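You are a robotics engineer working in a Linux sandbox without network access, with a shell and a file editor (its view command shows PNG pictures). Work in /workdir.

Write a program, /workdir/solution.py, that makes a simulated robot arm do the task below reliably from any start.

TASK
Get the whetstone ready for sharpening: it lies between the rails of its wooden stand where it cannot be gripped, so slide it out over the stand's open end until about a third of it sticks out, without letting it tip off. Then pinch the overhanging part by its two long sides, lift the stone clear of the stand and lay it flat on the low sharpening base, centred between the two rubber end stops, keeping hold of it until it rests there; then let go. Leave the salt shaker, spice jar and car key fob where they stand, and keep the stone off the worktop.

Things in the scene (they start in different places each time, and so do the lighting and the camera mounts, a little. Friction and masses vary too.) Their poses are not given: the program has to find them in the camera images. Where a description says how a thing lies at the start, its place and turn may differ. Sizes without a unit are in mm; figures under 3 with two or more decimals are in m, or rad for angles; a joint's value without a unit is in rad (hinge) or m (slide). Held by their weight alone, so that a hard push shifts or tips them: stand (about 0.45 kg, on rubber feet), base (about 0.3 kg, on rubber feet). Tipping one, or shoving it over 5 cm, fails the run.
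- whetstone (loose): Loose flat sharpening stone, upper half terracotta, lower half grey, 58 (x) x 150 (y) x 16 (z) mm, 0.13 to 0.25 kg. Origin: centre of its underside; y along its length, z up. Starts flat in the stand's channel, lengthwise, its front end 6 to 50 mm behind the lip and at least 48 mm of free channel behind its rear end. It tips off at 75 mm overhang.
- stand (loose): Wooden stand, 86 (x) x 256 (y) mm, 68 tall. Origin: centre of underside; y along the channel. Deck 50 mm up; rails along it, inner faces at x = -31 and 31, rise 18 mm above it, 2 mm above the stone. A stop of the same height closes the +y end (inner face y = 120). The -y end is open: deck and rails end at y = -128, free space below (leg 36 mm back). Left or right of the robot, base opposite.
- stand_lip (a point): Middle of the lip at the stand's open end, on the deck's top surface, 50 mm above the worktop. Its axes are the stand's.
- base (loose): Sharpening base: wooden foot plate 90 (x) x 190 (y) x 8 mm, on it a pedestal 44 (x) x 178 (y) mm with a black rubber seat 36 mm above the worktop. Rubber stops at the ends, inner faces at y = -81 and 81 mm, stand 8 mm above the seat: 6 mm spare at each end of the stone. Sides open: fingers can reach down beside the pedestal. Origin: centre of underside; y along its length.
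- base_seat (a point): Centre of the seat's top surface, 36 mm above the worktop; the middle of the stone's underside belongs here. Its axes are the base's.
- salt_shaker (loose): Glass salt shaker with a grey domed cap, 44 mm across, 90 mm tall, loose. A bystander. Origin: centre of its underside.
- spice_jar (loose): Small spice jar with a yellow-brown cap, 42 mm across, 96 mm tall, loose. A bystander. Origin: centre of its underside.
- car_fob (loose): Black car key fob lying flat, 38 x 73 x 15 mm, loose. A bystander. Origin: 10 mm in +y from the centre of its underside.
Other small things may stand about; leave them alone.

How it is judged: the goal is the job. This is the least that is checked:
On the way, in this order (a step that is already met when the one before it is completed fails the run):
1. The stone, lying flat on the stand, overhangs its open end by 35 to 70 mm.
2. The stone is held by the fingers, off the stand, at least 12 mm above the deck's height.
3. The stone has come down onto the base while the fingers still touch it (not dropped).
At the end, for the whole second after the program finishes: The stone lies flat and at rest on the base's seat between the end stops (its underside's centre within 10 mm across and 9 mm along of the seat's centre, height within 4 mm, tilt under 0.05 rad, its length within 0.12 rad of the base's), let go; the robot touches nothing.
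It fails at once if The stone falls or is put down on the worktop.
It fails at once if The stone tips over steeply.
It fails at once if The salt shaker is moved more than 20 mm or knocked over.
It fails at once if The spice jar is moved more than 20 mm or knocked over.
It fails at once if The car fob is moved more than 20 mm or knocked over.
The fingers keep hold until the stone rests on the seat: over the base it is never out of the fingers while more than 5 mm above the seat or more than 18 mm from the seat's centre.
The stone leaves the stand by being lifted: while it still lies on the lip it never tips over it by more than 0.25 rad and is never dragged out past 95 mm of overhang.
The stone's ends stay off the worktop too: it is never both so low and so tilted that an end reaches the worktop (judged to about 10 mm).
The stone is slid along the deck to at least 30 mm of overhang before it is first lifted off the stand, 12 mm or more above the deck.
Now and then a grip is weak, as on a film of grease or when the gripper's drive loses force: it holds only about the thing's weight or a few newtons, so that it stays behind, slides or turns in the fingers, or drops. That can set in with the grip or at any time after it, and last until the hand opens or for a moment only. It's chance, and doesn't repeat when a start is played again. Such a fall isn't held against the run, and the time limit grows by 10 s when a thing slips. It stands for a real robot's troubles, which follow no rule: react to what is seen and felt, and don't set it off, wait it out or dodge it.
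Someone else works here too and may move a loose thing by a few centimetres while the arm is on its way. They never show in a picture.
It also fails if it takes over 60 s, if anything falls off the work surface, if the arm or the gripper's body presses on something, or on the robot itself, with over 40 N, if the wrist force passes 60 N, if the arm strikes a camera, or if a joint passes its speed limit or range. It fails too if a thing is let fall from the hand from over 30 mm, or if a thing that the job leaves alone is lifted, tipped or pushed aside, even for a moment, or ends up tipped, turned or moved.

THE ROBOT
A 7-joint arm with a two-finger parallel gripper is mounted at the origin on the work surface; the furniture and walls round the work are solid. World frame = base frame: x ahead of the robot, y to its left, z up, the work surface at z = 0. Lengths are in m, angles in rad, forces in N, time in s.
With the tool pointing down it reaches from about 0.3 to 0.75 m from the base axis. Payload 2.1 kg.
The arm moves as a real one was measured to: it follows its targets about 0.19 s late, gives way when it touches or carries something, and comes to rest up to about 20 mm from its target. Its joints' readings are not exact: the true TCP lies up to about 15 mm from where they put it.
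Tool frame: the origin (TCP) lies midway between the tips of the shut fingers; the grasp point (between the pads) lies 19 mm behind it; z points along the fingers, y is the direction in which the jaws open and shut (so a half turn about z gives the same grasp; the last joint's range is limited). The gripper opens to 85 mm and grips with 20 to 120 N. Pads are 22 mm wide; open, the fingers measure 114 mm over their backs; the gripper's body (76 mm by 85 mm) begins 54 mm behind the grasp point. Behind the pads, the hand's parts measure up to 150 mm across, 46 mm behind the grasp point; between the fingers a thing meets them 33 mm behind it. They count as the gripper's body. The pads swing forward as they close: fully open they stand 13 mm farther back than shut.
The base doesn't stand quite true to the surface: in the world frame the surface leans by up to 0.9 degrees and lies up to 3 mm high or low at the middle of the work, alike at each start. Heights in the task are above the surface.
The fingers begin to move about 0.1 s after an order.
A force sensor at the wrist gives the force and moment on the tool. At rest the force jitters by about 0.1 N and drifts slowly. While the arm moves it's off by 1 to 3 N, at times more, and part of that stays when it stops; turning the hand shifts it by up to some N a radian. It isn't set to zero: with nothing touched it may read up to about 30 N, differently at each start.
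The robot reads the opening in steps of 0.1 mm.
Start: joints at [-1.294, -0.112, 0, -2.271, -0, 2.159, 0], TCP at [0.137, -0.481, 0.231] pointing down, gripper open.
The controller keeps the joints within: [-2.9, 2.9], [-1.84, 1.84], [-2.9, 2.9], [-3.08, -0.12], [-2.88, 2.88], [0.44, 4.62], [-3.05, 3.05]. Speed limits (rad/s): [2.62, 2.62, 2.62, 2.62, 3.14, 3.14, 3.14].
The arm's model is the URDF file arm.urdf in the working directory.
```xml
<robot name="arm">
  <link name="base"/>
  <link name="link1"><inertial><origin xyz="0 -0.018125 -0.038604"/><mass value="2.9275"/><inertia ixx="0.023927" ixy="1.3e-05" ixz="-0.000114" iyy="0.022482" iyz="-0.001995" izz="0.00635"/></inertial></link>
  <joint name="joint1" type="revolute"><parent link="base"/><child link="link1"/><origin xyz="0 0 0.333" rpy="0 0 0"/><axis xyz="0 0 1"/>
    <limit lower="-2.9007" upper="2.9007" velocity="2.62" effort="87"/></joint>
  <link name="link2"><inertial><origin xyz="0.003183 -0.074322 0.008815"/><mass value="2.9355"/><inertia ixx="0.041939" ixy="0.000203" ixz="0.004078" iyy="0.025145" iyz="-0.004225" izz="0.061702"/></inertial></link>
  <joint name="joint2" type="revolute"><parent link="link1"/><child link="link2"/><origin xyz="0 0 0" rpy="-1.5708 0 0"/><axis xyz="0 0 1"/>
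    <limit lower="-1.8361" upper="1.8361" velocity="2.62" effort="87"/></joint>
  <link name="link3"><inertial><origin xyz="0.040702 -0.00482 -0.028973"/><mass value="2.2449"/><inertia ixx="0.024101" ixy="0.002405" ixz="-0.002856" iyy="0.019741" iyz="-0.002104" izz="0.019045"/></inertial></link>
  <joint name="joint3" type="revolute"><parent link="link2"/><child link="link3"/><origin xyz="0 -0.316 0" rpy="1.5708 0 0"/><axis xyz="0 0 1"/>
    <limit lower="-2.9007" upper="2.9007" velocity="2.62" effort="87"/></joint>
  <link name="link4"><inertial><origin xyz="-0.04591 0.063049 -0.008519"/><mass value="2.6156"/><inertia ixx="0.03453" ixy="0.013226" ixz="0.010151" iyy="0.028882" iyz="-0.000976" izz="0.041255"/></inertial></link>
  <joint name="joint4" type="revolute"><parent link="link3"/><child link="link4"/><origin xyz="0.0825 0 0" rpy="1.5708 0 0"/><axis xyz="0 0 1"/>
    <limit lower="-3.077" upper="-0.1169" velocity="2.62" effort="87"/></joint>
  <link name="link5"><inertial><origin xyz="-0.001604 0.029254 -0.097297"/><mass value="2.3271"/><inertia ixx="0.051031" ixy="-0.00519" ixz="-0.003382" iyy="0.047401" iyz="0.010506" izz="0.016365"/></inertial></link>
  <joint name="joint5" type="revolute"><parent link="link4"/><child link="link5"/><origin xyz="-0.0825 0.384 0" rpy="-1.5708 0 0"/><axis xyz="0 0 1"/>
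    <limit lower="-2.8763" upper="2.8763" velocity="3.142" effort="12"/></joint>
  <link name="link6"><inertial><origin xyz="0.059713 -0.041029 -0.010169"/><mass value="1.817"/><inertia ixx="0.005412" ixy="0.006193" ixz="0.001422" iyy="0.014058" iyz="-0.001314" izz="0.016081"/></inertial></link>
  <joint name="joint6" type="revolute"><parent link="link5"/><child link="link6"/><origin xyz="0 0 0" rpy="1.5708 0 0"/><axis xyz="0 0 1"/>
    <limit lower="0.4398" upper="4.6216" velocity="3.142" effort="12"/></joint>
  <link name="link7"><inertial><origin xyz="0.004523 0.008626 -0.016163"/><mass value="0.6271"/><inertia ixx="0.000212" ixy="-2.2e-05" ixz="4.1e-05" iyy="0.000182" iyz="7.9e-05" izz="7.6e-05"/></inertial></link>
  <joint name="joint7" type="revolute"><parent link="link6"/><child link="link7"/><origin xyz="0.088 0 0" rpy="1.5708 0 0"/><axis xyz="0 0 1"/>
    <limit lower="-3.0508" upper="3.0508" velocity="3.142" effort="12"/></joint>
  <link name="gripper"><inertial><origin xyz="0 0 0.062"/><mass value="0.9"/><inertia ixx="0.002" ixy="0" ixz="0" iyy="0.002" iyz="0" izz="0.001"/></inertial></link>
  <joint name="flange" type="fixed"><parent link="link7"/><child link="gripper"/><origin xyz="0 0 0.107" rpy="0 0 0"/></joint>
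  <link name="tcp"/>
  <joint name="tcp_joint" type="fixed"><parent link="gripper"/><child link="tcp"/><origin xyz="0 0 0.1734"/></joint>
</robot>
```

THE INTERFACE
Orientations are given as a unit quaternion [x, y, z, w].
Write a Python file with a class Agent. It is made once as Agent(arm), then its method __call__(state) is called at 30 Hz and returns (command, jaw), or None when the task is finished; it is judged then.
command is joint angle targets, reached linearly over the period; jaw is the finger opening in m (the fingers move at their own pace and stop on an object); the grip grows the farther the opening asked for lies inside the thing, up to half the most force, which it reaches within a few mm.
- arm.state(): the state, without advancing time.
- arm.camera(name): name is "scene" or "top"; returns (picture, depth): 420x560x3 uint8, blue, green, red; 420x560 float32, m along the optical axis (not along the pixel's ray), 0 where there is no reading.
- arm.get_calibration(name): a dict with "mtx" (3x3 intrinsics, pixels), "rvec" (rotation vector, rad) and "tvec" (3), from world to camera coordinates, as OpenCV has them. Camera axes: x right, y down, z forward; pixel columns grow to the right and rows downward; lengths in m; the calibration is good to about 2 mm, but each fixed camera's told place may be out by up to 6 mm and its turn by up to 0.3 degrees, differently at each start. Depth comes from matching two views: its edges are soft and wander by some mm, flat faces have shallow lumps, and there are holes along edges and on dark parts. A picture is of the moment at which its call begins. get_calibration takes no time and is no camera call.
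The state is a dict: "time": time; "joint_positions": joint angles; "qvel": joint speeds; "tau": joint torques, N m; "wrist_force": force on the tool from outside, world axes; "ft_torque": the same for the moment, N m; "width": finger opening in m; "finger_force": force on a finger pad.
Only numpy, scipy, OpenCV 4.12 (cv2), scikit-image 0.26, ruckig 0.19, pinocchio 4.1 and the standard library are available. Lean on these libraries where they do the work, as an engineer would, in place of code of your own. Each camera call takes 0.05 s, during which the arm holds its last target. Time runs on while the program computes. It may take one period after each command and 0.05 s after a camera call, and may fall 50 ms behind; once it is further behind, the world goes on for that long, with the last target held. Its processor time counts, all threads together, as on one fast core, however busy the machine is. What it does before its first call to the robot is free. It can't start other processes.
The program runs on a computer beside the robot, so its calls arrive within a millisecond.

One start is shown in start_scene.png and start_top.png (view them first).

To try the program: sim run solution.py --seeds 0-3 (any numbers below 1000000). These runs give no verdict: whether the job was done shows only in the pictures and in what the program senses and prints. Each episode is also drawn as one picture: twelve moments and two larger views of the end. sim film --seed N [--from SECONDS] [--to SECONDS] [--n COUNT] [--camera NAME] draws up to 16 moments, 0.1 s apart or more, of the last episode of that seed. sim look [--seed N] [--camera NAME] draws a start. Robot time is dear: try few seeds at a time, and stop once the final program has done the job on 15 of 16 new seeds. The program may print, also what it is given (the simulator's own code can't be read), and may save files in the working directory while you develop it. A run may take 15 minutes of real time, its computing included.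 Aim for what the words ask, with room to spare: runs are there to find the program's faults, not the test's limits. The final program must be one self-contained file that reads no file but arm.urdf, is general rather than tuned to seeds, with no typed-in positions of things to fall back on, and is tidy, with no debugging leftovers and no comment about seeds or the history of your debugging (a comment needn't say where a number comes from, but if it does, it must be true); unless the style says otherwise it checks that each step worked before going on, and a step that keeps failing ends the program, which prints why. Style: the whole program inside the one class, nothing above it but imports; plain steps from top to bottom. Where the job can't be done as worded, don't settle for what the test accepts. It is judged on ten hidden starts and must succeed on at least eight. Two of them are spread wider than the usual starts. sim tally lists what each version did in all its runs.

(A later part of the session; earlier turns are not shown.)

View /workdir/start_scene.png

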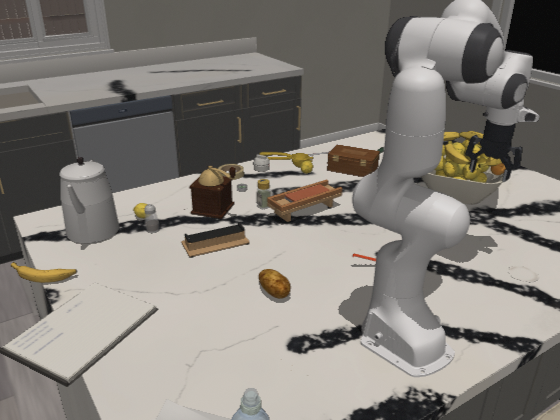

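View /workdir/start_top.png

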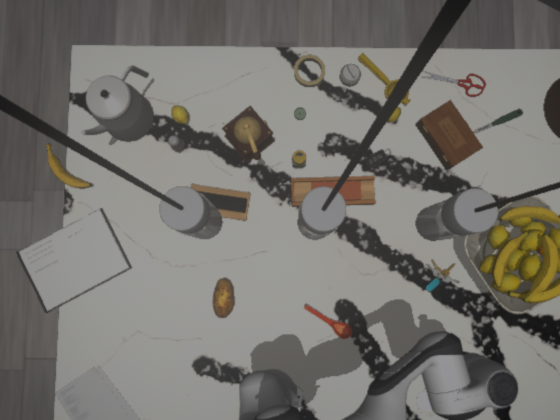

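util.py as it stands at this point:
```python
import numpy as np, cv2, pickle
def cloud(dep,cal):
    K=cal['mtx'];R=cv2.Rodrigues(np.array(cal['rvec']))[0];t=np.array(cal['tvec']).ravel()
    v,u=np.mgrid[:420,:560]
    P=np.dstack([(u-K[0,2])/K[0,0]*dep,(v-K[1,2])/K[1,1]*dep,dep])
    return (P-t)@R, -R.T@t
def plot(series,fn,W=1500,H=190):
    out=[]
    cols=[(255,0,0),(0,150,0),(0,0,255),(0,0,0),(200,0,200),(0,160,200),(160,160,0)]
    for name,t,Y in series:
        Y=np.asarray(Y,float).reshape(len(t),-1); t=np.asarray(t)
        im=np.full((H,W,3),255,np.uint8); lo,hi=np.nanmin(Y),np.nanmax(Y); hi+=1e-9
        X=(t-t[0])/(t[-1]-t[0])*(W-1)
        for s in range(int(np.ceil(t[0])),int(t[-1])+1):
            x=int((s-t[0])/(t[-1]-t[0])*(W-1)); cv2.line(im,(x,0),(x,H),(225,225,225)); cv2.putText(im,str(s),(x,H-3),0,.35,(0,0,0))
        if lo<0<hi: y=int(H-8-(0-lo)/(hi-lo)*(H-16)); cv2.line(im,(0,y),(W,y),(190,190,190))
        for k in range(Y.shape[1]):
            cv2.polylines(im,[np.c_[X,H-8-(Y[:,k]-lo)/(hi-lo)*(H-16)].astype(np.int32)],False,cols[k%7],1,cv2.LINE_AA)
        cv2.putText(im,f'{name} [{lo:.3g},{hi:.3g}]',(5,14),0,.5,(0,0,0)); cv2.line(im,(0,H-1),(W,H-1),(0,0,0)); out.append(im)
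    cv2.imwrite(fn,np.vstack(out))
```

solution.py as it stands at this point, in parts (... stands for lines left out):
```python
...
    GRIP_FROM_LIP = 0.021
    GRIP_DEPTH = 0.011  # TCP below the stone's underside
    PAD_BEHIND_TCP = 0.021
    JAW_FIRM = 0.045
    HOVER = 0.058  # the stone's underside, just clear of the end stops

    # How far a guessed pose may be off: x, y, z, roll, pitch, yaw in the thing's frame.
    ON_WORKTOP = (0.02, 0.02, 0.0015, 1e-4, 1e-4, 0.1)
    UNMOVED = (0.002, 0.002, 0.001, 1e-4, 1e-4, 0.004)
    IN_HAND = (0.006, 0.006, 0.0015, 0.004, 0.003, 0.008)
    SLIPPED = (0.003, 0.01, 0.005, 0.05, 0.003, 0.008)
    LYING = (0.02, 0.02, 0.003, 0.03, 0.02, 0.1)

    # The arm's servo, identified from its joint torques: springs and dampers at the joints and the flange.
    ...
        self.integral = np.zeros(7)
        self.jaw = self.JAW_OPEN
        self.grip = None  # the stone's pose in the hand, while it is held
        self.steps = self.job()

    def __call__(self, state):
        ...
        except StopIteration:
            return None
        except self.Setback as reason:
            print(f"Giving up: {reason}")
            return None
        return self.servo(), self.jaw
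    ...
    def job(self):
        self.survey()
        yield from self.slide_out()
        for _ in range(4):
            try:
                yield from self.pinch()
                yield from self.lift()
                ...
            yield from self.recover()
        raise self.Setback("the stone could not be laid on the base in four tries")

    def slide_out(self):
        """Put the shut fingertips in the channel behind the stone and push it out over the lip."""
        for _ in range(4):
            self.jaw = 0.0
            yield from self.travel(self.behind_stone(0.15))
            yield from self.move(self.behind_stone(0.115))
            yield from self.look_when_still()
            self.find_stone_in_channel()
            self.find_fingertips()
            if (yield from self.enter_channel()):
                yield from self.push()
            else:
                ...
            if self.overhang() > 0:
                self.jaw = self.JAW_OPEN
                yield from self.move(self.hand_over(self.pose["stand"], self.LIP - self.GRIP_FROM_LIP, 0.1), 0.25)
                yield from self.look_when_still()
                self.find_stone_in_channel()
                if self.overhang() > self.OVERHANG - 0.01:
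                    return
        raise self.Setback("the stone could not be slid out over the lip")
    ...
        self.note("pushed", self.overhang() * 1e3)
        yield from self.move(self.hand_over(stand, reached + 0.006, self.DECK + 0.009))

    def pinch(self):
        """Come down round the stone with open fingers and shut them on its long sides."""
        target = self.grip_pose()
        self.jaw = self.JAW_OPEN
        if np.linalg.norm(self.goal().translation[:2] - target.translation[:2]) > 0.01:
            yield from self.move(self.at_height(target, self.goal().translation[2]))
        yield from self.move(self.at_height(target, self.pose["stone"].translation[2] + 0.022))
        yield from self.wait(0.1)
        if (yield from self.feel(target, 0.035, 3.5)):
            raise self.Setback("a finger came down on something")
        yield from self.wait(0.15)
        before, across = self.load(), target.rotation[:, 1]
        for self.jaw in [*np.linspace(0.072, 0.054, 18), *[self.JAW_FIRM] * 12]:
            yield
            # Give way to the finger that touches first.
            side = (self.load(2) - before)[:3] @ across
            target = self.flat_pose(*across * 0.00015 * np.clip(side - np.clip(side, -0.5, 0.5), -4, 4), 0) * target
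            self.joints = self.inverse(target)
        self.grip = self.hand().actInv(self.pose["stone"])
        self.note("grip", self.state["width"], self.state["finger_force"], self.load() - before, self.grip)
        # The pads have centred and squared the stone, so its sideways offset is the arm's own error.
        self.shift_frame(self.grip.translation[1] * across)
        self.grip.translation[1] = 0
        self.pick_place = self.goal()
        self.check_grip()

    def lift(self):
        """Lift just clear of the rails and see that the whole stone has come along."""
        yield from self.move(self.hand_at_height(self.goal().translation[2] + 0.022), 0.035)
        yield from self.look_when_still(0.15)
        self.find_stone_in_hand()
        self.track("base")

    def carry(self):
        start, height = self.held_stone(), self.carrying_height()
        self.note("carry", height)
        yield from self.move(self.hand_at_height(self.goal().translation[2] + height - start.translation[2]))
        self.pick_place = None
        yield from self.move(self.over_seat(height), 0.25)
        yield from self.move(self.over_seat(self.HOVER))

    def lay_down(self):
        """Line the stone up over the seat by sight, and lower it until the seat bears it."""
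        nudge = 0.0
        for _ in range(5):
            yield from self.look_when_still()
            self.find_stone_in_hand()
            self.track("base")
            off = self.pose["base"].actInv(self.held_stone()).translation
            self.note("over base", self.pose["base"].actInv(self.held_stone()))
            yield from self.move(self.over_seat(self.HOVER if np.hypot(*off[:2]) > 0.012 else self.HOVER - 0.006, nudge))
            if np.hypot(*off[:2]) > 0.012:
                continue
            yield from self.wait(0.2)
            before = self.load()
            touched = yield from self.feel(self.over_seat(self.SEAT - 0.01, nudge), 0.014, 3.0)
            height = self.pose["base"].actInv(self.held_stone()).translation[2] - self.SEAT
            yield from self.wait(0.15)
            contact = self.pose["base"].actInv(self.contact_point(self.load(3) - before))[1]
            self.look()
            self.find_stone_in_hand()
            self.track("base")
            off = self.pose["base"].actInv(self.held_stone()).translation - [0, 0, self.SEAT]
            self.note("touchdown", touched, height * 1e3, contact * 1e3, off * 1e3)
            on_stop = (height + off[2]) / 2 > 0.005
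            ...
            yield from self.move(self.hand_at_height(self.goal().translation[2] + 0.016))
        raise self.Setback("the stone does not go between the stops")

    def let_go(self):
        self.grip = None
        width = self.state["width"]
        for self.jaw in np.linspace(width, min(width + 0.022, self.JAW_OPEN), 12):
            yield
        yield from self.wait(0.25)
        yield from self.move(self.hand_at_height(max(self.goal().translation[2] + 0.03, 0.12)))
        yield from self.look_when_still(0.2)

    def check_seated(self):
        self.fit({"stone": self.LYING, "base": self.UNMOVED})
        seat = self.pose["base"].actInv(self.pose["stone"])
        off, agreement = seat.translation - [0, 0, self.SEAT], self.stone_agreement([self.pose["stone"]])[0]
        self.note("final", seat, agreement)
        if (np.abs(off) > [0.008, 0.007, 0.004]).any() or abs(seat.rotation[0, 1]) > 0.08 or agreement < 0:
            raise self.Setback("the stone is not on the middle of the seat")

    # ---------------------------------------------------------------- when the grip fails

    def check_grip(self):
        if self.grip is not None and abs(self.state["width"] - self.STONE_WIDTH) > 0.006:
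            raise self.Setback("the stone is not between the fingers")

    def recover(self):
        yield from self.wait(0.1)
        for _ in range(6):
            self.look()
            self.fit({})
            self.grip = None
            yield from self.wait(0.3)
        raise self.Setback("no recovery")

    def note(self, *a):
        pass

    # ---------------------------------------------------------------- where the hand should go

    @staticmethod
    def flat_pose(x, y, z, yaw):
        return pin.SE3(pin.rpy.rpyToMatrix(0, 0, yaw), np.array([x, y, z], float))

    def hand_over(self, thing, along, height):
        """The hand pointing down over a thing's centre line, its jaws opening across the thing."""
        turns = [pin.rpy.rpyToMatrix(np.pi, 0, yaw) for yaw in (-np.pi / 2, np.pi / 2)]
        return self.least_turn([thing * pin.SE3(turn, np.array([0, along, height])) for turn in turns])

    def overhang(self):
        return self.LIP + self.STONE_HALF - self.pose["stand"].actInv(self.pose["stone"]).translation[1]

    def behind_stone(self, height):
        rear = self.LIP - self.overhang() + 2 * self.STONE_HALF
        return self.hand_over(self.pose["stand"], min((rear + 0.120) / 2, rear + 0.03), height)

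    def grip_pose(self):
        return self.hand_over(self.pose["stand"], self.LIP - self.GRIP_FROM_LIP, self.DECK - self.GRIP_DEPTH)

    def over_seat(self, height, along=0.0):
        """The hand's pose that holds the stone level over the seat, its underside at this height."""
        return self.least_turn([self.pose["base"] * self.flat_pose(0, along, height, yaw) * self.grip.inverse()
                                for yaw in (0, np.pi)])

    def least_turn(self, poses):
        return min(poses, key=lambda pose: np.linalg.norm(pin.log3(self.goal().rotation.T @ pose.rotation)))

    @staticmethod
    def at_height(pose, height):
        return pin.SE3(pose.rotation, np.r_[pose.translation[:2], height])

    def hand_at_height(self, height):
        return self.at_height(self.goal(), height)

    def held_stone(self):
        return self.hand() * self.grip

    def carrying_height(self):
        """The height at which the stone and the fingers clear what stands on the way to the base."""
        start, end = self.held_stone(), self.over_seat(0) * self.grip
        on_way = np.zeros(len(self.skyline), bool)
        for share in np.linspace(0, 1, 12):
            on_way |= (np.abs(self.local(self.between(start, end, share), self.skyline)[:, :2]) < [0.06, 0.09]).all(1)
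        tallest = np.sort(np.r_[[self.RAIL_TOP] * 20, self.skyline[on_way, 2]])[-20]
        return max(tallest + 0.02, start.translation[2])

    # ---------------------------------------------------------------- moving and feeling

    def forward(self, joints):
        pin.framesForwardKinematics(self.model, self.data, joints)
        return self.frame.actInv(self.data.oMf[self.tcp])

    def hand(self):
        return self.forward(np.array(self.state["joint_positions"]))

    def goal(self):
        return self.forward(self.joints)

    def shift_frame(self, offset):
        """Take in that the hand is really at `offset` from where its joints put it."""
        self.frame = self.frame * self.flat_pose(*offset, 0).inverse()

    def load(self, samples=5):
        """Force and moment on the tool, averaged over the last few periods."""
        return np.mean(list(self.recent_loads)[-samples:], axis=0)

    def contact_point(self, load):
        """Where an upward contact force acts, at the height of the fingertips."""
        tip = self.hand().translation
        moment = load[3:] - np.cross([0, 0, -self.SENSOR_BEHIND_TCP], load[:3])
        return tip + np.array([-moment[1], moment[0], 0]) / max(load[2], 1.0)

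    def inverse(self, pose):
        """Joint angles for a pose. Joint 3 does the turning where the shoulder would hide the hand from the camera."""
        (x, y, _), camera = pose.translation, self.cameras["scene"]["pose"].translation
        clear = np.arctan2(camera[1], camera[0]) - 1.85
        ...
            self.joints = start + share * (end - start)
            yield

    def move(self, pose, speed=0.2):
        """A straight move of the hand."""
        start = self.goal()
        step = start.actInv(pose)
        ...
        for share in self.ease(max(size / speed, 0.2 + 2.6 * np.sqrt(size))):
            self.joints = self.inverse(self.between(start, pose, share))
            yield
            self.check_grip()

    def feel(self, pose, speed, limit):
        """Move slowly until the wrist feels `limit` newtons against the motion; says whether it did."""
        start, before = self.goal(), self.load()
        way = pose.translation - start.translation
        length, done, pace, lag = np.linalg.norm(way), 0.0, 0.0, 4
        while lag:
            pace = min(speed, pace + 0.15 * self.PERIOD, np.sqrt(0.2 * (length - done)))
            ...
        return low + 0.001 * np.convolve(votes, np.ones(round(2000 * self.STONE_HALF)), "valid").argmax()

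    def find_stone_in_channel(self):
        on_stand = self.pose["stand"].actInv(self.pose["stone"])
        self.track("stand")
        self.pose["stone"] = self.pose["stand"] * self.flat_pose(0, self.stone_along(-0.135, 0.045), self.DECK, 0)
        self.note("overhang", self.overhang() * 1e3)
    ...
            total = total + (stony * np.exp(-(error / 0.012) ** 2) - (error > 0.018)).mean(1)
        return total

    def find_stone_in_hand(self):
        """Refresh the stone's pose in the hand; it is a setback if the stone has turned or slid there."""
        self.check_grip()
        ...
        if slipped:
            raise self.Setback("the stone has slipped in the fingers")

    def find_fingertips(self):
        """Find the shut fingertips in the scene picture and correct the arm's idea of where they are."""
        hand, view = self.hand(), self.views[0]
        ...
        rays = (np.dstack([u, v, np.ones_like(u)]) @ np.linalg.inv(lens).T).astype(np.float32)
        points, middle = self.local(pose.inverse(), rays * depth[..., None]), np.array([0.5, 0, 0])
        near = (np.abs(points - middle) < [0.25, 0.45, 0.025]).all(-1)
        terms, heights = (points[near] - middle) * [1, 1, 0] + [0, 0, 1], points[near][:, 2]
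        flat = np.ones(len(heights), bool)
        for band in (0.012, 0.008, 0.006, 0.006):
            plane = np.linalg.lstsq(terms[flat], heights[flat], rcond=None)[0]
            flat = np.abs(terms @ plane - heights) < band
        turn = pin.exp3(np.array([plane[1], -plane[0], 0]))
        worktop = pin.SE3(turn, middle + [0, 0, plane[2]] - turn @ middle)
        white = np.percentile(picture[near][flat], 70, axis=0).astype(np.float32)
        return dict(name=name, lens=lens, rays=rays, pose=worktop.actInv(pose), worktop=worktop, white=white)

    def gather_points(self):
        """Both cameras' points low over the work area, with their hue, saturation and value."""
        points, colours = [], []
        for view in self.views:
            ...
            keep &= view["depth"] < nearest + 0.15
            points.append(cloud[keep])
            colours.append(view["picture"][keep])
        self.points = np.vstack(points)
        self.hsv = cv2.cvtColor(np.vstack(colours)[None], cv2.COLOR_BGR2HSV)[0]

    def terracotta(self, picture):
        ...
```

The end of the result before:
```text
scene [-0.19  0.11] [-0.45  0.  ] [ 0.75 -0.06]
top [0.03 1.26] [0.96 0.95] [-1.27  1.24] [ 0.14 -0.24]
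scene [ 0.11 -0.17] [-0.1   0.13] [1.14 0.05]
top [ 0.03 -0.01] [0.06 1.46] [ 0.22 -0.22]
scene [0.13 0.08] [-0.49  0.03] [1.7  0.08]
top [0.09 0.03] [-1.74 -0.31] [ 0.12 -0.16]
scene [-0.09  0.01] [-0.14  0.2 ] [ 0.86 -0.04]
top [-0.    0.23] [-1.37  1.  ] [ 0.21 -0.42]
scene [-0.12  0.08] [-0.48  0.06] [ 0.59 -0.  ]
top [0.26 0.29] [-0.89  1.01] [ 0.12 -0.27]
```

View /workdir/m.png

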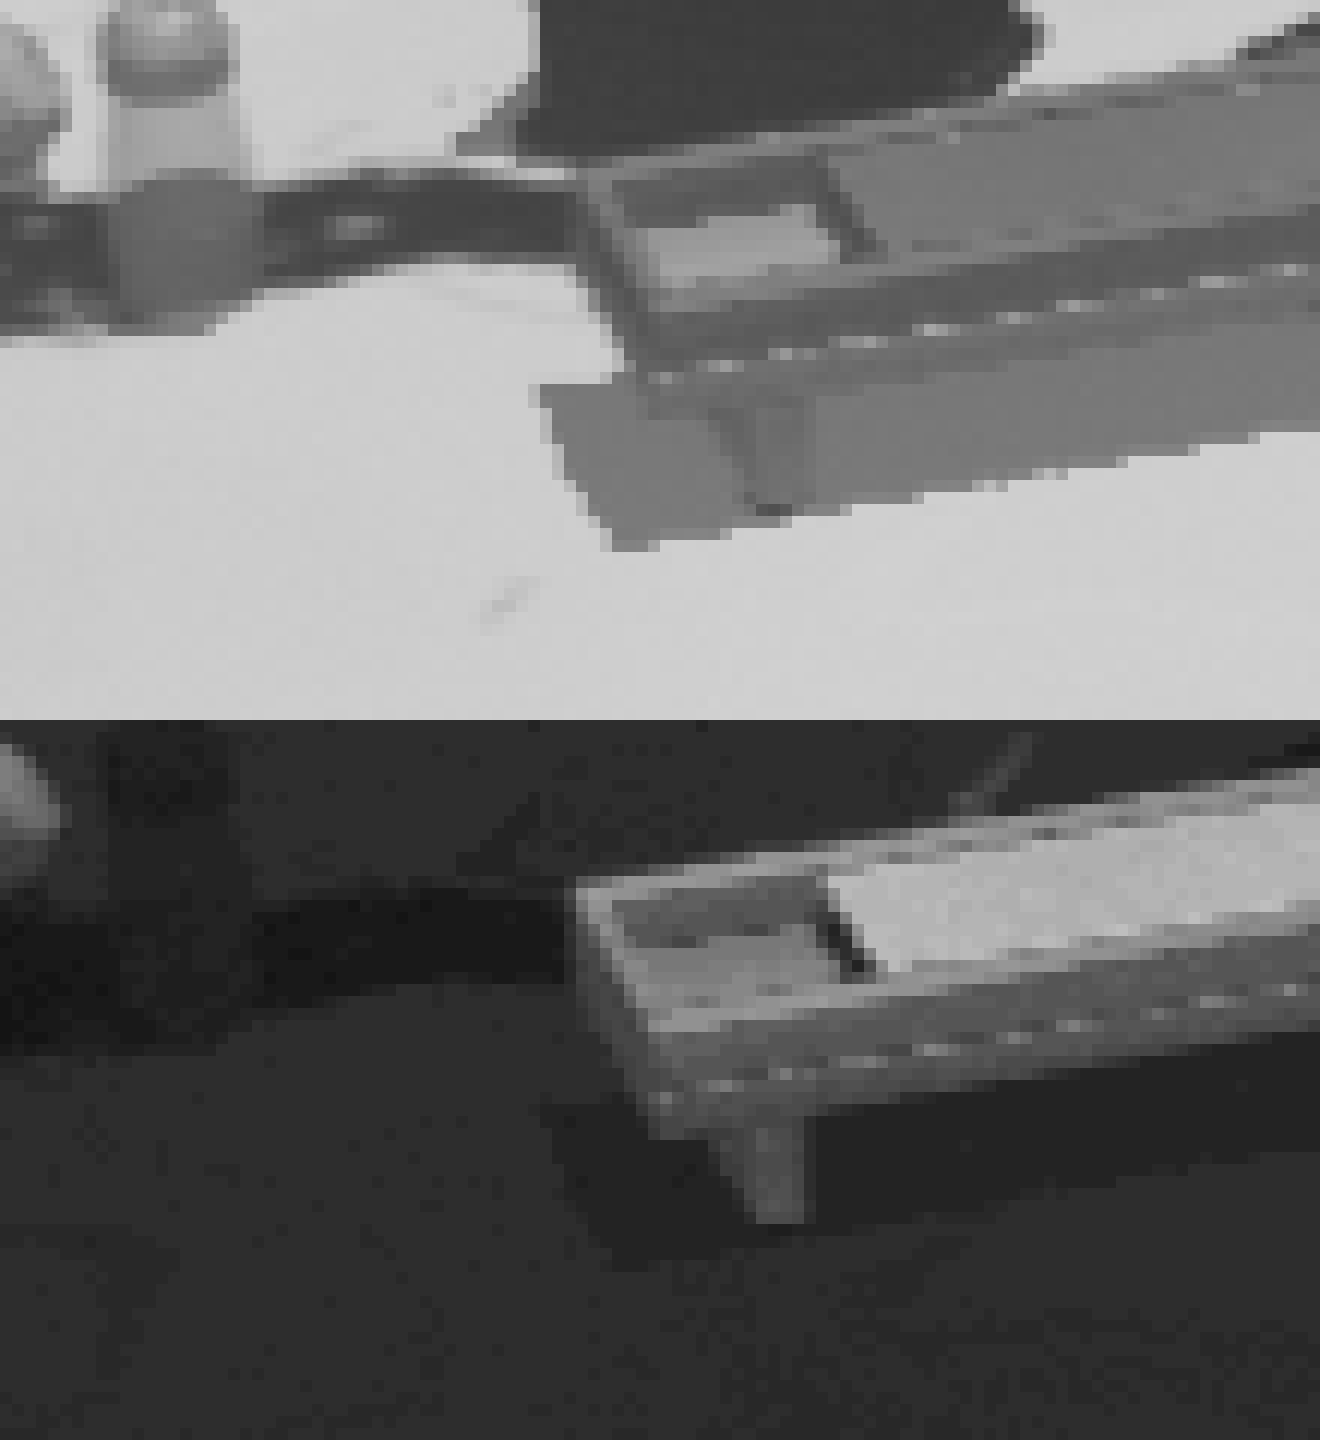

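```bash
cd /workdir; python3 - <<'E'
from util import *
log,_=pickle.load(open('data/r_224369767.pkl','rb'))
for l in log:
    if 14.85<l[0]['time']<15.25 or 23.7<l[0]['time']<24: print(round(l[0]['time'],2),round(l[3]*1e3,1),round(l[0]['width']*1e3,1),round(l[0]['finger_force'],1))
E
python3 - <<'E'
exec(open('ed.py').read())
rep('''    JAW_FIRM = 0.045
''','''    JAW_FIRM, JAW_LIGHT = 0.045, 0.0565
''')
rep('''    IN_HAND = (0.006, 0.006, 0.0015, 0.004, 0.003, 0.008)
    SLIPPED = (0.003, 0.01, 0.005, 0.05, 0.003, 0.008)
    LYING = (0.02, 0.02, 0.003, 0.03, 0.02, 0.1)''','''    IN_HAND = (0.006, 0.006, 0.0015, 0.004, 0.003, 0.008)
    SLIPPED = (0.003, 0.008, 0.005, 0.05, 0.003, 0.008)
    LYING = (0.02, 0.02, 0.003, 0.05, 0.05, 0.1)''')
rep('''        self.steps = self.job()''','''        self.pick_place = None  # the hand's pose at the pinch, until the stone is carried off
        self.steps = self.job()''')
sub('''        for _ in range(4):
            try:''','''    def slide_out''','''        for _ in range(5):
            try:
                if self.grip is None:
                    yield from self.pinch()
                    yield from self.lift()
                yield from self.carry()
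                yield from self.lay_down()
                yield from self.let_go()
            except self.Setback as reason:
                print(f"Setback: {reason}.")
                yield from self.recover()
            if self.grip is None and (yield from self.stone_is_seated()):
                print("The stone lies on the base.")
                return
        raise self.Setback("the stone could not be laid on the base in five tries")

''')
rep('print(f"Giving up: {reason}")','print(f"Giving up: {reason}.")')
sub('    def pinch(self)','    def lay_down','''    def pinch(self):
        """Come down round the stone with open fingers and shut them on its long sides."""
        if self.stone_in_channel() and self.overhang() < self.OVERHANG - 0.015:
            yield from self.slide_out()
        target = self.grip_pose()
        self.jaw = self.JAW_OPEN
        if np.linalg.norm(self.goal().translation[:2] - target.translation[:2]) > 0.01:
            yield from self.move(self.at_height(target, self.goal().translation[2]))
        yield from self.move(self.at_height(target, target.translation[2] + 0.033))
        yield from self.wait(0.1)
        if (yield from self.feel(target, 0.035, 3.5)):
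            raise self.Setback("a finger came down on something")
        yield from self.wait(0.15)
        before, across = self.load(), target.rotation[:, 1]
        for self.jaw in [*np.linspace(0.072, 0.054, 18), *[self.JAW_FIRM] * 10]:
            yield
            # Give way to the finger that touches first, and to the pads as they swing forward.
            force = (self.load(2) - before)[:3]
            force = across * (force @ across - np.clip(force @ across, -0.5, 0.5)) + [0, 0, max(force[2] - 4, 0)]
            target = self.flat_pose(*0.00015 * force.clip(-4, 4), 0) * target
            self.joints = self.inverse(target)
        # The pads have centred the stone, so what is left of its sideways offset is the arm's own error.
        self.shift_frame(across * ((self.pose["stone"].translation - self.hand().translation) @ across))
        self.grip, self.pick_place = self.hand().actInv(self.pose["stone"]), self.goal()
        self.note("grip", self.state["width"], self.state["finger_force"], self.load() - before, self.grip)
        self.check_grip()

    def lift(self):
        """Lift just clear of the rails and see that the whole stone has come along."""
        yield from self.move(self.hand_at_height(self.goal().translation[2] + 0.022), 0.035, self.check_grip)
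        yield from self.look_when_still(0.15)
        self.check_slip()
        self.track("base")

    def carry(self):
        height = self.carrying_height()
        self.note("carry", height)
        rise = height - self.held_stone().translation[2]
        yield from self.move(self.hand_at_height(self.goal().translation[2] + rise), 0.2, self.check_grip)
        self.pick_place, before = None, self.load()

        def check_free():
            self.check_grip()
            if np.linalg.norm((self.load(3) - before)[3:]) > 0.5 or (self.load(3) - before)[2] > 5:
                raise self.Setback("the stone has struck something")

        yield from self.move(self.over_seat(height), 0.22, check_free)
        yield from self.move(self.over_seat(self.HOVER), 0.2, check_free)

''')
rep('''            yield from self.look_when_still()
            self.find_stone_in_hand()
''','''            yield from self.look_when_still()
            self.check_slip()
            self.find_held_stone(4)
''')
rep('''            self.look()
            self.find_stone_in_hand()
''','''            self.look()
            self.check_slip()
            self.find_held_stone(2)
''')
sub('    def let_go(self)','    def note(','''    def let_go(self):
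        if self.grip is not None:
            self.pose["stone"] = self.held_stone()
        self.grip = self.pick_place = None
        width = self.state["width"]
        for self.jaw in np.linspace(width, min(width + 0.022, self.JAW_OPEN), 12):
            yield
        yield from self.wait(0.25)
        yield from self.move(self.hand_at_height(max(self.goal().translation[2] + 0.02, 0.13)))

    def stone_is_seated(self):
        """Find the loose stone, and say whether it lies flat between the stops."""
        yield from self.look_when_still(0.2)
        self.track("base")
        self.find_loose_stone()
        seat = self.pose["base"].actInv(self.pose["stone"])
        off = seat.translation - [0, 0, self.SEAT]
        self.note("final", seat)
        on_stop = abs(off[1]) > 0.005 and off[2] + 0.05 * np.sign(off[1]) * seat.rotation[2, 1] * seat.rotation[1, 1] > 0.0035
        return (np.abs(off) < [0.007, 0.008, 0.008]).all() and abs(seat.rotation[0, 1]) < 0.08 and not on_stop

    # ---------------------------------------------------------------- when the grip fails

    def stone_in_fingers(self):
        return self.grip is not None and abs(self.state["width"] - self.STONE_WIDTH) < 0.005

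    def check_grip(self):
        if not self.stone_in_fingers():
            raise self.Setback("the stone is not between the fingers")
        if self.state["finger_force"] < 12:
            raise self.Setback("the grip has lost its force")

    def check_slip(self):
        self.check_grip()
        if self.stone_has_slipped():
            raise self.Setback("the stone has slipped in the fingers")

    def recover(self):
        """Stop, get a badly held stone down gently, and take the hand off it."""
        step = self.recent_joints[-1] - self.recent_joints[-2]
        for share in np.linspace(1, 0, 8)[1:]:
            self.joints = self.joints + share * step
            yield
        if self.stone_in_fingers() and self.pick_place is not None:
            yield from self.feel(self.pick_place, 0.04, 6.0)
        elif self.stone_in_fingers():
            yield from self.look_when_still(0.2)
            self.stone_has_slipped()
            if self.droop()[0] < 0.07 and self.state["finger_force"] > 12:
                return
            yield from self.land_drooping_stone()
        yield from self.let_go()

    def droop(self):
        """The held stone's slope, which of its ends is the low one, and where that end's bottom edge is."""
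        stone = self.held_stone()
        end = -1 if stone.rotation[2, 1] > 0 else 1
        return np.arctan2(abs(stone.rotation[2, 1]), stone.rotation[2, 2]), end, stone.act(np.array([0, end * self.STONE_HALF, 0]))

    def land_drooping_stone(self):
        """Bring the low end down on the seat, and let the stone turn flat about it in a light grip."""
        slope, end, edge = self.droop()
        on_base = (np.abs(self.pose["base"].actInv(edge) - [0, 0, self.SEAT]) < [0.02, 0.1, 0.02]).all()
        seat = self.least_turn([self.pose["base"] * self.flat_pose(0, 0, self.SEAT, yaw) for yaw in (0, np.pi)], self.held_stone())
        if edge[2] < 0.012:
            # Its end has fallen on the worktop, and from there it is safer to lay it down than to hoist it.
            flat = self.levelled(self.held_stone())
            seat = self.at_height(pin.SE3(flat.rotation, edge - end * self.STONE_HALF * flat.rotation[:, 1]), 0)
        elif not on_base:
            for _ in range(3):
                rise = self.carrying_height() - 0.01 - self.droop()[2][2]
                if rise > 0.005:
                    yield from self.move(self.hand_at_height(self.goal().translation[2] + rise), 0.1)
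                    yield from self.look_when_still()
                    self.stone_has_slipped()
            yield from self.move(self.at_height(self.pivot_pose(seat, self.droop()[0]), self.goal().translation[2]), 0.12)
            if not self.stone_in_fingers():
                return
            yield from self.look_when_still()
            self.stone_has_slipped()
            self.track("base")
            seat = self.least_turn([self.pose["base"] * self.flat_pose(0, 0, self.SEAT, yaw) for yaw in (0, np.pi)], seat)
            slope, above = self.droop()[0], self.pivot_pose(seat, self.droop()[0])
            yield from self.move(self.at_height(above, above.translation[2] + 0.015), 0.1)
            yield from self.wait(0.15)
            yield from self.feel(self.at_height(above, above.translation[2] - 0.002), 0.025, 2.0)
        start, before = self.goal(), self.load()
        offset = start.translation - self.pivot_pose(seat, slope).translation
        self.note("pivot", slope, edge * 1e3, offset * 1e3)
        self.jaw = self.JAW_LIGHT
        for share in self.ease(0.6 + 1.6 * slope):
            pose = self.pivot_pose(seat, (1 - share) * slope)
            self.joints = self.inverse(pin.SE3(self.between(start, pose, share).rotation, pose.translation + (1 - share) * offset))
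            yield
            if np.linalg.norm((self.load(2) - before)[:3]) > 12:
                break
        else:
            yield from self.wait(0.15)
            yield from self.feel(self.hand_at_height(self.goal().translation[2] - 0.008), 0.015, 2.5)
        self.grip = self.hand().actInv(seat)

    def pivot_pose(self, flat, slope):
        """The upright hand's pose while the stone leans by `slope` on its low end, on its way to lying at `flat`."""
        end = self.droop()[1]
        pad = self.grip.actInv(np.array([0, 0, -self.PAD_BEHIND_TCP]))
        edge, turn = np.array([0, end * self.STONE_HALF, 0]), pin.rpy.rpyToMatrix(-end * slope, 0, 0)
        clear_of_stop = np.array([0, -end * self.STONE_TOP * np.sin(slope) ** 2, 0])
        place = flat.act(edge + clear_of_stop + turn @ (pad - edge)) - [0, 0, self.PAD_BEHIND_TCP]
        return pin.SE3(self.hand_over(flat, 0, 0).rotation, place)

''')
rep('''    def hand_over(self, thing''','''    def levelled(self, pose):
        return self.flat_pose(*pose.translation, np.arctan2(pose.rotation[1, 0], pose.rotation[0, 0]))

    def hand_over(self, thing''')
sub('    def grip_pose(self)','    def over_seat','''    def stone_in_channel(self):
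        stone = self.pose["stand"].actInv(self.pose["stone"])
        centred = (np.abs(stone.translation - [0, -0.045, self.DECK]) < [0.01, 0.095, 0.008]).all()
        return centred and abs(stone.rotation[1, 1]) > 0.99

    def grip_pose(self):
        """Where to pinch: by the overhang on the stand; elsewhere as near the middle as the fingers have room."""
        if self.stone_in_channel():
            return self.hand_over(self.pose["stand"], self.LIP - self.GRIP_FROM_LIP, self.DECK - self.GRIP_DEPTH)
        stone = self.pose["stone"]
        known = [self.local(self.pose[name].inverse(), self.edges[name][0]) for name in ("stand", "base")]
        seen = self.points[(self.points[:, 2] > 0.013) & (self.points[:, 2] < 0.12)]
        options = []
        for along in np.array([0, 1, -1, 2, -2, 3, -3, 4, -4]) * 0.015:
            pose = self.hand_over(stone, along, -self.GRIP_DEPTH)
            heights = [0.0]
            for points, inner, strays in ((np.vstack(known), 0.028, 0), (seen, 0.042, 6)):
                x, y, _ = np.abs(self.local(pose, points)).T
                heights += sorted(points[(x < 0.018) & (y > inner) & (y < 0.058), 2], reverse=True)[strays:]
            rise = max(max(heights) - 0.001 - pose.translation[2], 0)
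            options.append((max(rise, 0.012) + 0.02 * abs(along), self.at_height(pose, pose.translation[2] + rise)))
        cost, pose = min(options, key=lambda option: option[0])
        if cost > 0.02:
            raise self.Setback("there is no room for the fingers beside the stone")
        return pose

''')
rep('''    def least_turn(self, poses):
        return min(poses, key=lambda pose: np.linalg.norm(pin.log3(self.goal().rotation.T @ pose.rotation)))''','''    def least_turn(self, poses, start=None):
        """The pose that takes the least turning from `start`, or from the hand."""
        rotation = (self.goal() if start is None else start).rotation
        return max(poses, key=lambda pose: np.trace(rotation.T @ pose.rotation))''')
rep('''        start, end = self.held_stone(), self.over_seat(0) * self.grip
''','''        start = self.levelled(self.held_stone())
        end = self.least_turn([self.pose["base"] * self.flat_pose(0, 0, 0, yaw) for yaw in (0, np.pi)], start)
''')
rep('''        tallest = np.sort(np.r_[[self.RAIL_TOP] * 20, self.skyline[on_way, 2]])[-20]
        return max(tallest + 0.02, start.translation[2])''','''        return np.sort(np.r_[[self.RAIL_TOP] * 20, self.skyline[on_way, 2]])[-20] + 0.02''')
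rep('''speed=0.2):
        """A straight move of the hand."""''','''speed=0.2, check=lambda: None):
        """A straight move of the hand, with a check made in every period."""''')
rep('''            yield
            self.check_grip()
''','''            yield
            check()
''')
rep('''        length, done, pace, lag = np.linalg.norm(way), 0.0, 0.0, 4''','''        length, done, pace, lag = max(np.linalg.norm(way), 1e-6), 0.0, 0.0, 4''')
rep('''        on_stand = self.pose["stand"].actInv(self.pose["stone"])
''','')
sub('    def find_stone_in_hand','    def find_fingertips','''    def stone_has_slipped(self):
        """Look for the stone turned about the pads or slid between them, and if so take its new pose in the hand."""
        hand, pad = self.hand(), np.array([0, 0, -self.PAD_BEHIND_TCP])
        slides = [self.flat_pose(0, along * 0.007, up * 0.006, 0) for along in range(-4, 5) for up in (-1, 0, 1)]
        angles = np.arange(-28, 29) * 0.06
        turns = [pin.rpy.rpyToMatrix(0, angle, 0) for angle in angles]
        poses = [hand * pin.SE3(turn, pad - turn @ pad) * self.grip * slide for turn in turns for slide in slides]
        agreement = self.stone_agreement(poses)
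        unturned = agreement.reshape(len(angles), -1)[np.abs(angles) < 0.01].max()
        self.note("slip?", unturned, agreement.max(), self.held_stone().actInv(poses[agreement.argmax()]))
        if agreement.max() < max(1.15 * unturned, unturned + 0.06):
            return False
        self.pose["fingers"], self.pose["stone"] = hand, poses[agreement.argmax()]
        self.fit({"stone": self.SLIPPED}, (3, 2, 1, 1))
        del self.pose["fingers"]
        self.note("slipped", self.held_stone().actInv(self.pose["stone"]))
        if abs(self.held_stone().actInv(self.pose["stone"]).rotation[2, 1]) < 0.08:
            return False
        self.grip = hand.actInv(self.pose["stone"])
        return True

    def find_held_stone(self, reach):
        """Correct the arm's idea of where it holds the stone, which may be off by `reach` pixels."""
        self.pose["fingers"], self.pose["stone"] = self.hand(), self.held_stone()
        self.fit({"stone": self.IN_HAND}, (reach, 2, 1, 1))
        del self.pose["fingers"]
        self.note("held", self.held_stone().actInv(self.pose["stone"]))
        self.shift_frame(self.pose["stone"].translation - self.held_stone().translation)
        self.grip = self.hand().actInv(self.pose["stone"])

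    def find_loose_stone(self):
        """Find the stone where it was left, or else wherever it has fallen."""
        last = self.pose["stone"]
        self.track("stand")
        on = self.terracotta(self.colours[None])[0] > 0.5
        low = self.points[:, 2] < 0.11
        rough = self.match(self.points[low], on[low], self.STONE_WIDTH, 2 * self.STONE_HALF)[1]
        local = self.local(rough, self.points[low & on])
        local = local[(np.abs(local[:, :2]) < [0.024, 0.07]).all(1)]
        guesses = [self.levelled(last)]
        if len(local) > 30:
            side, slope, top = self.fit_plane(local)
            guesses.append(rough * pin.SE3(pin.exp3(np.arctan([slope, -side, 0])), np.array([0, 0, top - self.STONE_TOP])))
        results = []
        for self.pose["stone"] in guesses:
            self.fit({"stone": self.LYING}, (4, 3, 2, 1, 1))
            results.append(self.pose["stone"])
        agreement = self.stone_agreement(results)
        self.note("loose", *results, agreement * 100)
        self.pose["stone"] = results[-1] if agreement[-1] > 1.1 * agreement[0] + 0.03 else results[0]
        if agreement.max() < 0.1:
            raise self.Setback("the stone is not to be seen lying face up")
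        if self.stone_in_channel():
            self.find_stone_in_channel()
        elif self.pose["stone"].translation[2] < 0.005:
            self.pose["stone"] = self.at_height(self.levelled(self.pose["stone"]), 0)

''')
sub('''        terms, heights = (points''','''        turn = pin.exp3(np.array([plane''','''        plane = self.fit_plane(points[near] - middle)
''')
rep('picture[near][flat]','picture[near]')
rep('''    def gather_points(self)''','''    @staticmethod
    def fit_plane(points):
        """a, b and c of the plane z = a x + b y + c that most of the points lie in."""
        terms, flat = points * [1, 1, 0] + [0, 0, 1], np.ones(len(points), bool)
        for band in (0.012, 0.008, 0.006, 0.006):
            plane = np.linalg.lstsq(terms[flat], points[flat, 2], rcond=None)[0]
            flat = np.abs(terms @ plane - points[:, 2]) < band
        return plane

    def gather_points(self)''')
rep('''        self.points = np.vstack(points)
        self.hsv = cv2.cvtColor(np.vstack(colours)[None], cv2.COLOR_BGR2HSV)[0]''','''        self.points, self.colours = np.vstack(points), np.vstack(colours)
        self.hsv = cv2.cvtColor(self.colours[None], cv2.COLOR_BGR2HSV)[0]''')
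rep("with their hue, saturation and value","with their colours")
save()
E
cat > probe.py <<'E'

    def let_go(s):
        if s.grip is not None and s.pick_place is None and s.jaw == s.JAW_FIRM:
            p0 = s.hand(); ax = s.pose['base'].rotation[:, 1]; up = s.hand_at_height(s.goal().translation[2] + .003)
            yield from s.move(up); yield from s.wait(.3); ys = []
            for sg in (1, -1):
                b = s.load(); st = s.goal(); d = 0
                while d < .02:
                    d += .008 / 30; s.joints = s.inverse(s.flat_pose(*(sg * d * ax), 0) * st); yield
                    if np.linalg.norm((s.load(2) - b)[3:]) > .2: break
                ys.append((s.hand().translation - p0.translation) @ ax)
                yield from s.move(s.flat_pose(*((ys[-1] - sg * .003) * ax), 0) * up); yield from s.wait(.3)
            print('PROBE', np.array(ys) * 1e3, 'true along at touchdown', round(-np.mean(ys) * 1e3, 1)); s.shots[-1]['truth'] = -np.mean(ys)
            yield from s.move(up); yield from s.feel(s.hand_at_height(s.goal().translation[2] - .008), .012, 3)
        yield from super().let_go()
E
cat solution.py devtail.py probe.py > dev.py; sim run dev.py --seeds 11-14
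```

```text
14.88 59.3 63.6 0.0
14.92 58.2 62.6 0.0
14.95 57.2 61.6 0.0
14.98 56.1 60.4 0.0
15.02 55.1 59.4 0.2
15.05 54.0 58.4 0.2
15.08 45.0 57.7 23.4
15.12 45.0 57.1 54.4
15.15 45.0 57.0 64.2
15.18 45.0 57.0 64.2
15.22 45.0 57.0 64.2
23.71 61.0 57.0 64.4
23.74 63.0 57.0 64.4
23.77 65.0 57.0 64.4
23.81 67.0 58.7 0.0
23.84 69.0 60.8 0.0
23.88 71.0 62.7 0.0
23.91 73.0 64.8 0.0
23.94 75.0 66.7 0.0
23.98 77.0 68.7 0.0
seed 11: ran (31.12 s, 1.65 s of it while the program computed)
  peaks (forces smoothed over 0.04 s; joint_speed as a share of its limit): {'wrist_N': 6.7, 'joint_speed': 0.57}
  printed:
      4.3 track stand [ 584.5  108.8   -0.4   -0.    -0.  -233.8] 1169.0904
      4.3 overhang -22.0
      4.3 tips [-14.9   7.4  -7.4] 13.9479
      6.5 deck True -3.7249
      9.5 pushed 52.9074
     12.4 track stand [ 584.2  107.5   -0.9   -0.     0.  -234.3] 1241.2248
     12.4 overhang 46.0
     15.5 grip 0.0571 63.3161 [-0.5  0.2  1.5  0.1  0.2  0. ] [  -50.      0.    -10.1  3140.4     0.8 -1571.1]
     16.5 slip? 0.674 0.674 [ 0.  0.  0.  0.  0. -0.]
     16.5 track base [ 587.2 -231.2   -0.9   -0.    -0.  -195.8] 1594.9019
     16.5    alt [ 587.  -230.8   -0.3   -0.    -0.  -175. ] 1570.881
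     16.5 carry 0.0933
     19.9 slip? 0.6551 0.6551 [0. 0. 0. 0. 0. 0.]
     19.9 held [ 6.8 -2.1  0.5 -2.2  0.2  3.4]
     19.9 track base [ 587.6 -230.    -0.2   -0.    -0.  -190.6] 775.9163
     19.9 over base [ 7.  -3.2 57.8 -0.9  0.7 -2.2]
     22.2 slip? 0.5172 0.5478 [ -0.   -0.7  -3.  -60.    0.2   0. ]
     22.2 held [ 0.2  3.1 -0.5 -0.7  0.2  1.3]
     22.2 track base [ 586.7 -229.8    0.2   -0.    -0.  -188.1] 602.615
     22.2    alt [ 585.9 -228.9    0.7    0.     0.  -178.2] 600.825
     22.2 touchdown True 1.33 -96.3678 [1.1 3.3 0.6]
    PROBE [ 3.6 -7.6] true along at touchdown 2.0
     29.4 track base [ 586.4 -229.6    0.4   -0.    -0.  -183.9] 624.5942
     29.4    alt [ 586.2 -228.5    0.7   -0.     0.  -171.3] 611.8931
     29.4 track stand [ 585.2  108.1   -1.    -0.     0.  -228.4] 2133.7947
     29.4 loose [ 588.1 -227.1   36.2  -18.1   18.6 -183.6] [ 588.  -228.4   35.6   -0.7   32.  -148.8] [58.4 70.1]
     29.4 final [ 1.4  1.5 35.2 -0.7 32.  35.1]
    The stone lies on the base.
    data/r_224771081.pkl
seed 12: ran (31.9 s, 1.77 s of it while the program computed)
  peaks (forces smoothed over 0.04 s; joint_speed as a share of its limit): {'wrist_N': 7.94, 'joint_speed': 0.62}
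  printed:
      4.0 track stand [ 579.2 -147.    -0.2    0.1   -0.  -154.5] 771.2544
      4.0 overhang -9.0
      4.0 tips [-8.6  8.1 -1. ] 14.035
      6.3 deck True -3.8169
      9.0 pushed 52.5351
     11.9 track stand [ 577.5 -146.6    1.     0.1   -0.  -158.6] 834.0729
     11.9 overhang 49.0
     15.0 grip 0.057 63.6659 [-0.7 -0.9  1.7 -0.1  0.3  0. ] [  -48.     -0.    -10.1 -3139.1    -0.3 -1570. ]
     16.0 slip? 0.4878 0.5803 [  0.   -7.7  -2.4 -60.   -0.1  -0. ]
     16.0 slipped [  5.7 -12.7   1.6 -57.    0.1   0.3]
     16.0 track base [ 571.5  225.1    0.5   -0.    -0.  -203. ] 1527.383
     16.0 carry 0.1022
     20.2 slip? 0.5275 0.5275 [ -0. -14.  -6.   0.   0.   0.]
     20.2 held [-0.1 -7.6 -2.1 -1.4  2.   1.6]
     20.2 track base [ 571.8  225.3    0.4   -0.    -0.  -201.8] 1016.069
     20.2 over base [ 0.4 -8.1 55.5 -4.   2.4 -0.9]
     22.8 slip? 0.4643 0.5204 [  0.   -0.7  -2.9 -60.    0.   -0.1]
     22.8 held [ 1.6 -3.3  0.8 -1.5  3.7  7.1]
     22.8 track base [ 571.8  225.1    0.1   -0.    -0.  -200.5] 880.926
     22.8    alt [ 572.   225.1   -0.1   -0.     0.  -200.9] 873.0231
     22.8 touchdown True -1.5957 32.158 [ 2.1 -3.4 -0.4]
    PROBE [ 6.8 -4.8] true along at touchdown -1.0
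     30.1 track base [ 571.5  225.1    0.2   -0.    -0.  -200.1] 953.4244
     30.1    alt [ 571.4  225.1    0.3   -0.    -0.  -199.6] 954.9729
     30.1 track stand [ 578.4 -146.5    0.7    0.1   -0.  -150.4] 1438.3475
     30.1 loose [ 565.8  224.7   39.4   15.1   48.8 -148.7] [ 565.7  224.8   39.4   16.7   49.3 -145.8] [49.6 49.5]
     30.1 final [-5.5 -1.6 39.2 15.1 48.9 51.4]
    The stone lies on the base.
    data/r_224768536.pkl
seed 13: ran (33.37 s, 1.9 s of it while the program computed)
  peaks (forces smoothed over 0.04 s; joint_speed as a share of its limit): {'wrist_N': 9.52, 'joint_speed': 0.64}; upsets: ['base was moved 32 mm at 18.3 s']
  printed:
      4.1 track stand [ 494.7 -107.6    1.3    0.    -0.  -119. ] 835.9342
      4.1 overhang -22.0
      4.1 tips [-6.7  6.3  1.4] 30.6071
      6.4 deck True -3.6923
      9.4 pushed 52.9005
     12.2 track stand [ 495.2 -109.2    0.9    0.     0.  -120.9] 1150.4648
     12.2 overhang 46.0
     15.4 grip 0.057 63.6069 [-0.6  0.1  1.2  0.   0.2  0.1] [  -50.     -0.    -10.6  3141.5    -2.2 -1571.2]
     16.4 slip? 0.621 0.6833 [  0.   -7.7  -2.6 -60.    0.   -0.1]
     16.4 track base [ 559.3  238.1    0.8   -0.    -0.  -257.4] 1679.1742
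     16.4 carry 0.0968
     20.4 slip? 0.4937 0.5811 [  0.   -7.7  -2.6 -60.    0.   -0.1]
     20.4 slipped [ -2.6  -9.9   0.8 -29.    2.   -7.8]
     20.4 held [-2.7 -9.5  0.5 -2.7  3.1 -3.3]
     20.4 track base [ 553.3  249.8    0.8   -0.    -0.  -258.4] 482.1486
     20.4    alt [ 543.   210.8    0.4    0.     0.  -264.8] 1255.9624
     20.4 over base [ 6.7 20.6 58.9 -4.9  3.4  2.6]
     21.7 slip? 0.5643 0.5643 [ 0.  0.  0.  0.  0. -0.]
     21.7 held [ 0.9  0.1 -0.4 -1.6  3.6 -4.1]
     21.7 track base [ 542.8  211.1   -0.    -0.     0.  -262.6] 1076.3233
     21.7 over base [ 1.6  0.2 57.3 -2.4  3.5 -6.1]
     24.2 slip? 0.6654 0.6654 [-0. -7. -0.  0.  0. -0.]
     24.2 held [-1.3 -0.7  1.  -0.1  3.4  1.2]
     24.2 track base [ 542.5  211.3   -0.3   -0.     0.  -261.6] 879.8092
     24.2    alt [ 542.3  211.4   -0.2   -0.     0.  -259. ] 885.8936
     24.2 touchdown True 0.4965 47.3182 [-0.5 -0.7  2.2]
    PROBE [ 6.  -5.8] true along at touchdown -0.1
     31.6 track base [ 542.4  211.2   -0.3   -0.     0.  -260.3] 954.8486
     31.6    alt [ 542.2  211.1   -0.2   -0.     0.  -256.9] 960.8589
     31.6 track stand [ 495.1 -108.4    1.2    0.    -0.  -121.1] 1882.0229
     31.6 loose [ 539.7  211.7   38.3    5.    33.5 -255.3] [ 540.   211.6   38.1    7.3   33.6 -251.5] [89.  89.1]
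     31.6 final [-2.7 -0.2 38.6  5.  33.5  5. ]
    The stone lies on the base.
    data/r_224773692.pkl
seed 14: ran (33.69 s, 1.82 s of it while the program computed)
  peaks (forces smoothed over 0.04 s; joint_speed as a share of its limit): {'wrist_N': 6.69, 'joint_speed': 0.62}
  printed:
      4.0 track stand [ 633.9 -103.6    0.8    0.    -0.   189.2] 813.1112
      4.0 overhang -41.0
      4.0 tips [-4.2 15.5  0.5] 21.1713
      6.1 deck True -7.2864
      9.4 pushed 52.84
     12.3 track stand [631.6 -98.1   2.9   0.   -0.  176.9] 675.6926
     12.3 overhang 46.0
     15.4 grip 0.0569 64.2772 [-0.1 -0.5  1.8 -0.   0.1  0. ] [  -50.5     0.    -10.5 -3140.7     0.3 -1570.8]
     16.4 slip? 0.5265 0.6744 [ -0.   -0.7  -3.  -60.    0.    0. ]
     16.4 slipped [  3.7 -12.3  -0.9 -22.7   1.4  -0.9]
     16.4 track base [649.5 239.3  -0.2  -0.   -0.  101.9] 1710.4012
     16.4 carry 0.1936
     21.3 slip? 0.4896 0.5955 [ -0.   -7.7  -2.6 -60.    0.    0. ]
     21.3 slipped [ -0.6 -15.9  -0.8 -21.7   2.4   1.1]
     21.3 held [ -1.8 -14.5  -0.4  -2.3   2.5   6.2]
     21.3 track base [650.9 239.3  -1.   -0.   -0.  103.2] 796.8183
     21.3 over base [ -2.1 -14.8  57.3  -4.1   3.4   3.4]
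     22.5 slip? 0.601 0.601 [0. 7. 0. 0. 0. 0.]
     22.5 held [ 0.  -0.  -0.5 -0.7  2.4  0.4]
     22.5 track base [649.6 239.2  -0.2  -0.   -0.  104.9] 839.405
     22.5 over base [ 1.9 -0.2 55.3  0.7  1.3 -0.3]
     24.9 slip? 0.5758 0.5758 [ 0.  0.  0.  0.  0. -0.]
     24.9 held [ 0.8 -1.1  0.1  0.1  2.  -1.5]
     24.9 track base [648.  239.2   0.5  -0.   -0.  104.8] 664.1797
     24.9    alt [648.7 239.4   0.3   0.    0.  101.3] 660.0392
     24.9 touchdown True -0.4728 54.6737 [ 3.  -1.7 -0.9]
    PROBE [ 5.  -6.8] true along at touchdown 0.9
     32.0 track base [648.5 239.1  -0.   -0.   -0.  107. ] 857.5041
     32.0 track stand [ 634.8 -104.4    0.7    0.    -0.   183.2] 1373.4828
     32.0 loose [647.2 240.3  36.6   8.5  31.5 118.9] [647.4 240.2  36.4   7.3  36.1 118.8] [59.1 60.3]
     32.0 final [-1.1  1.4 36.6  8.5 31.5 11.9]
    The stone lies on the base.
    data/r_224772849.pkl
seed 11 drawn, picture: /workdir/pics/film_24_11.png
seed 12 drawn, picture: /workdir/pics/film_24_12.png
seed 13 drawn, picture: /workdir/pics/film_24_13.png
seed 14 drawn, picture: /workdir/pics/film_24_14.png
4 run
```

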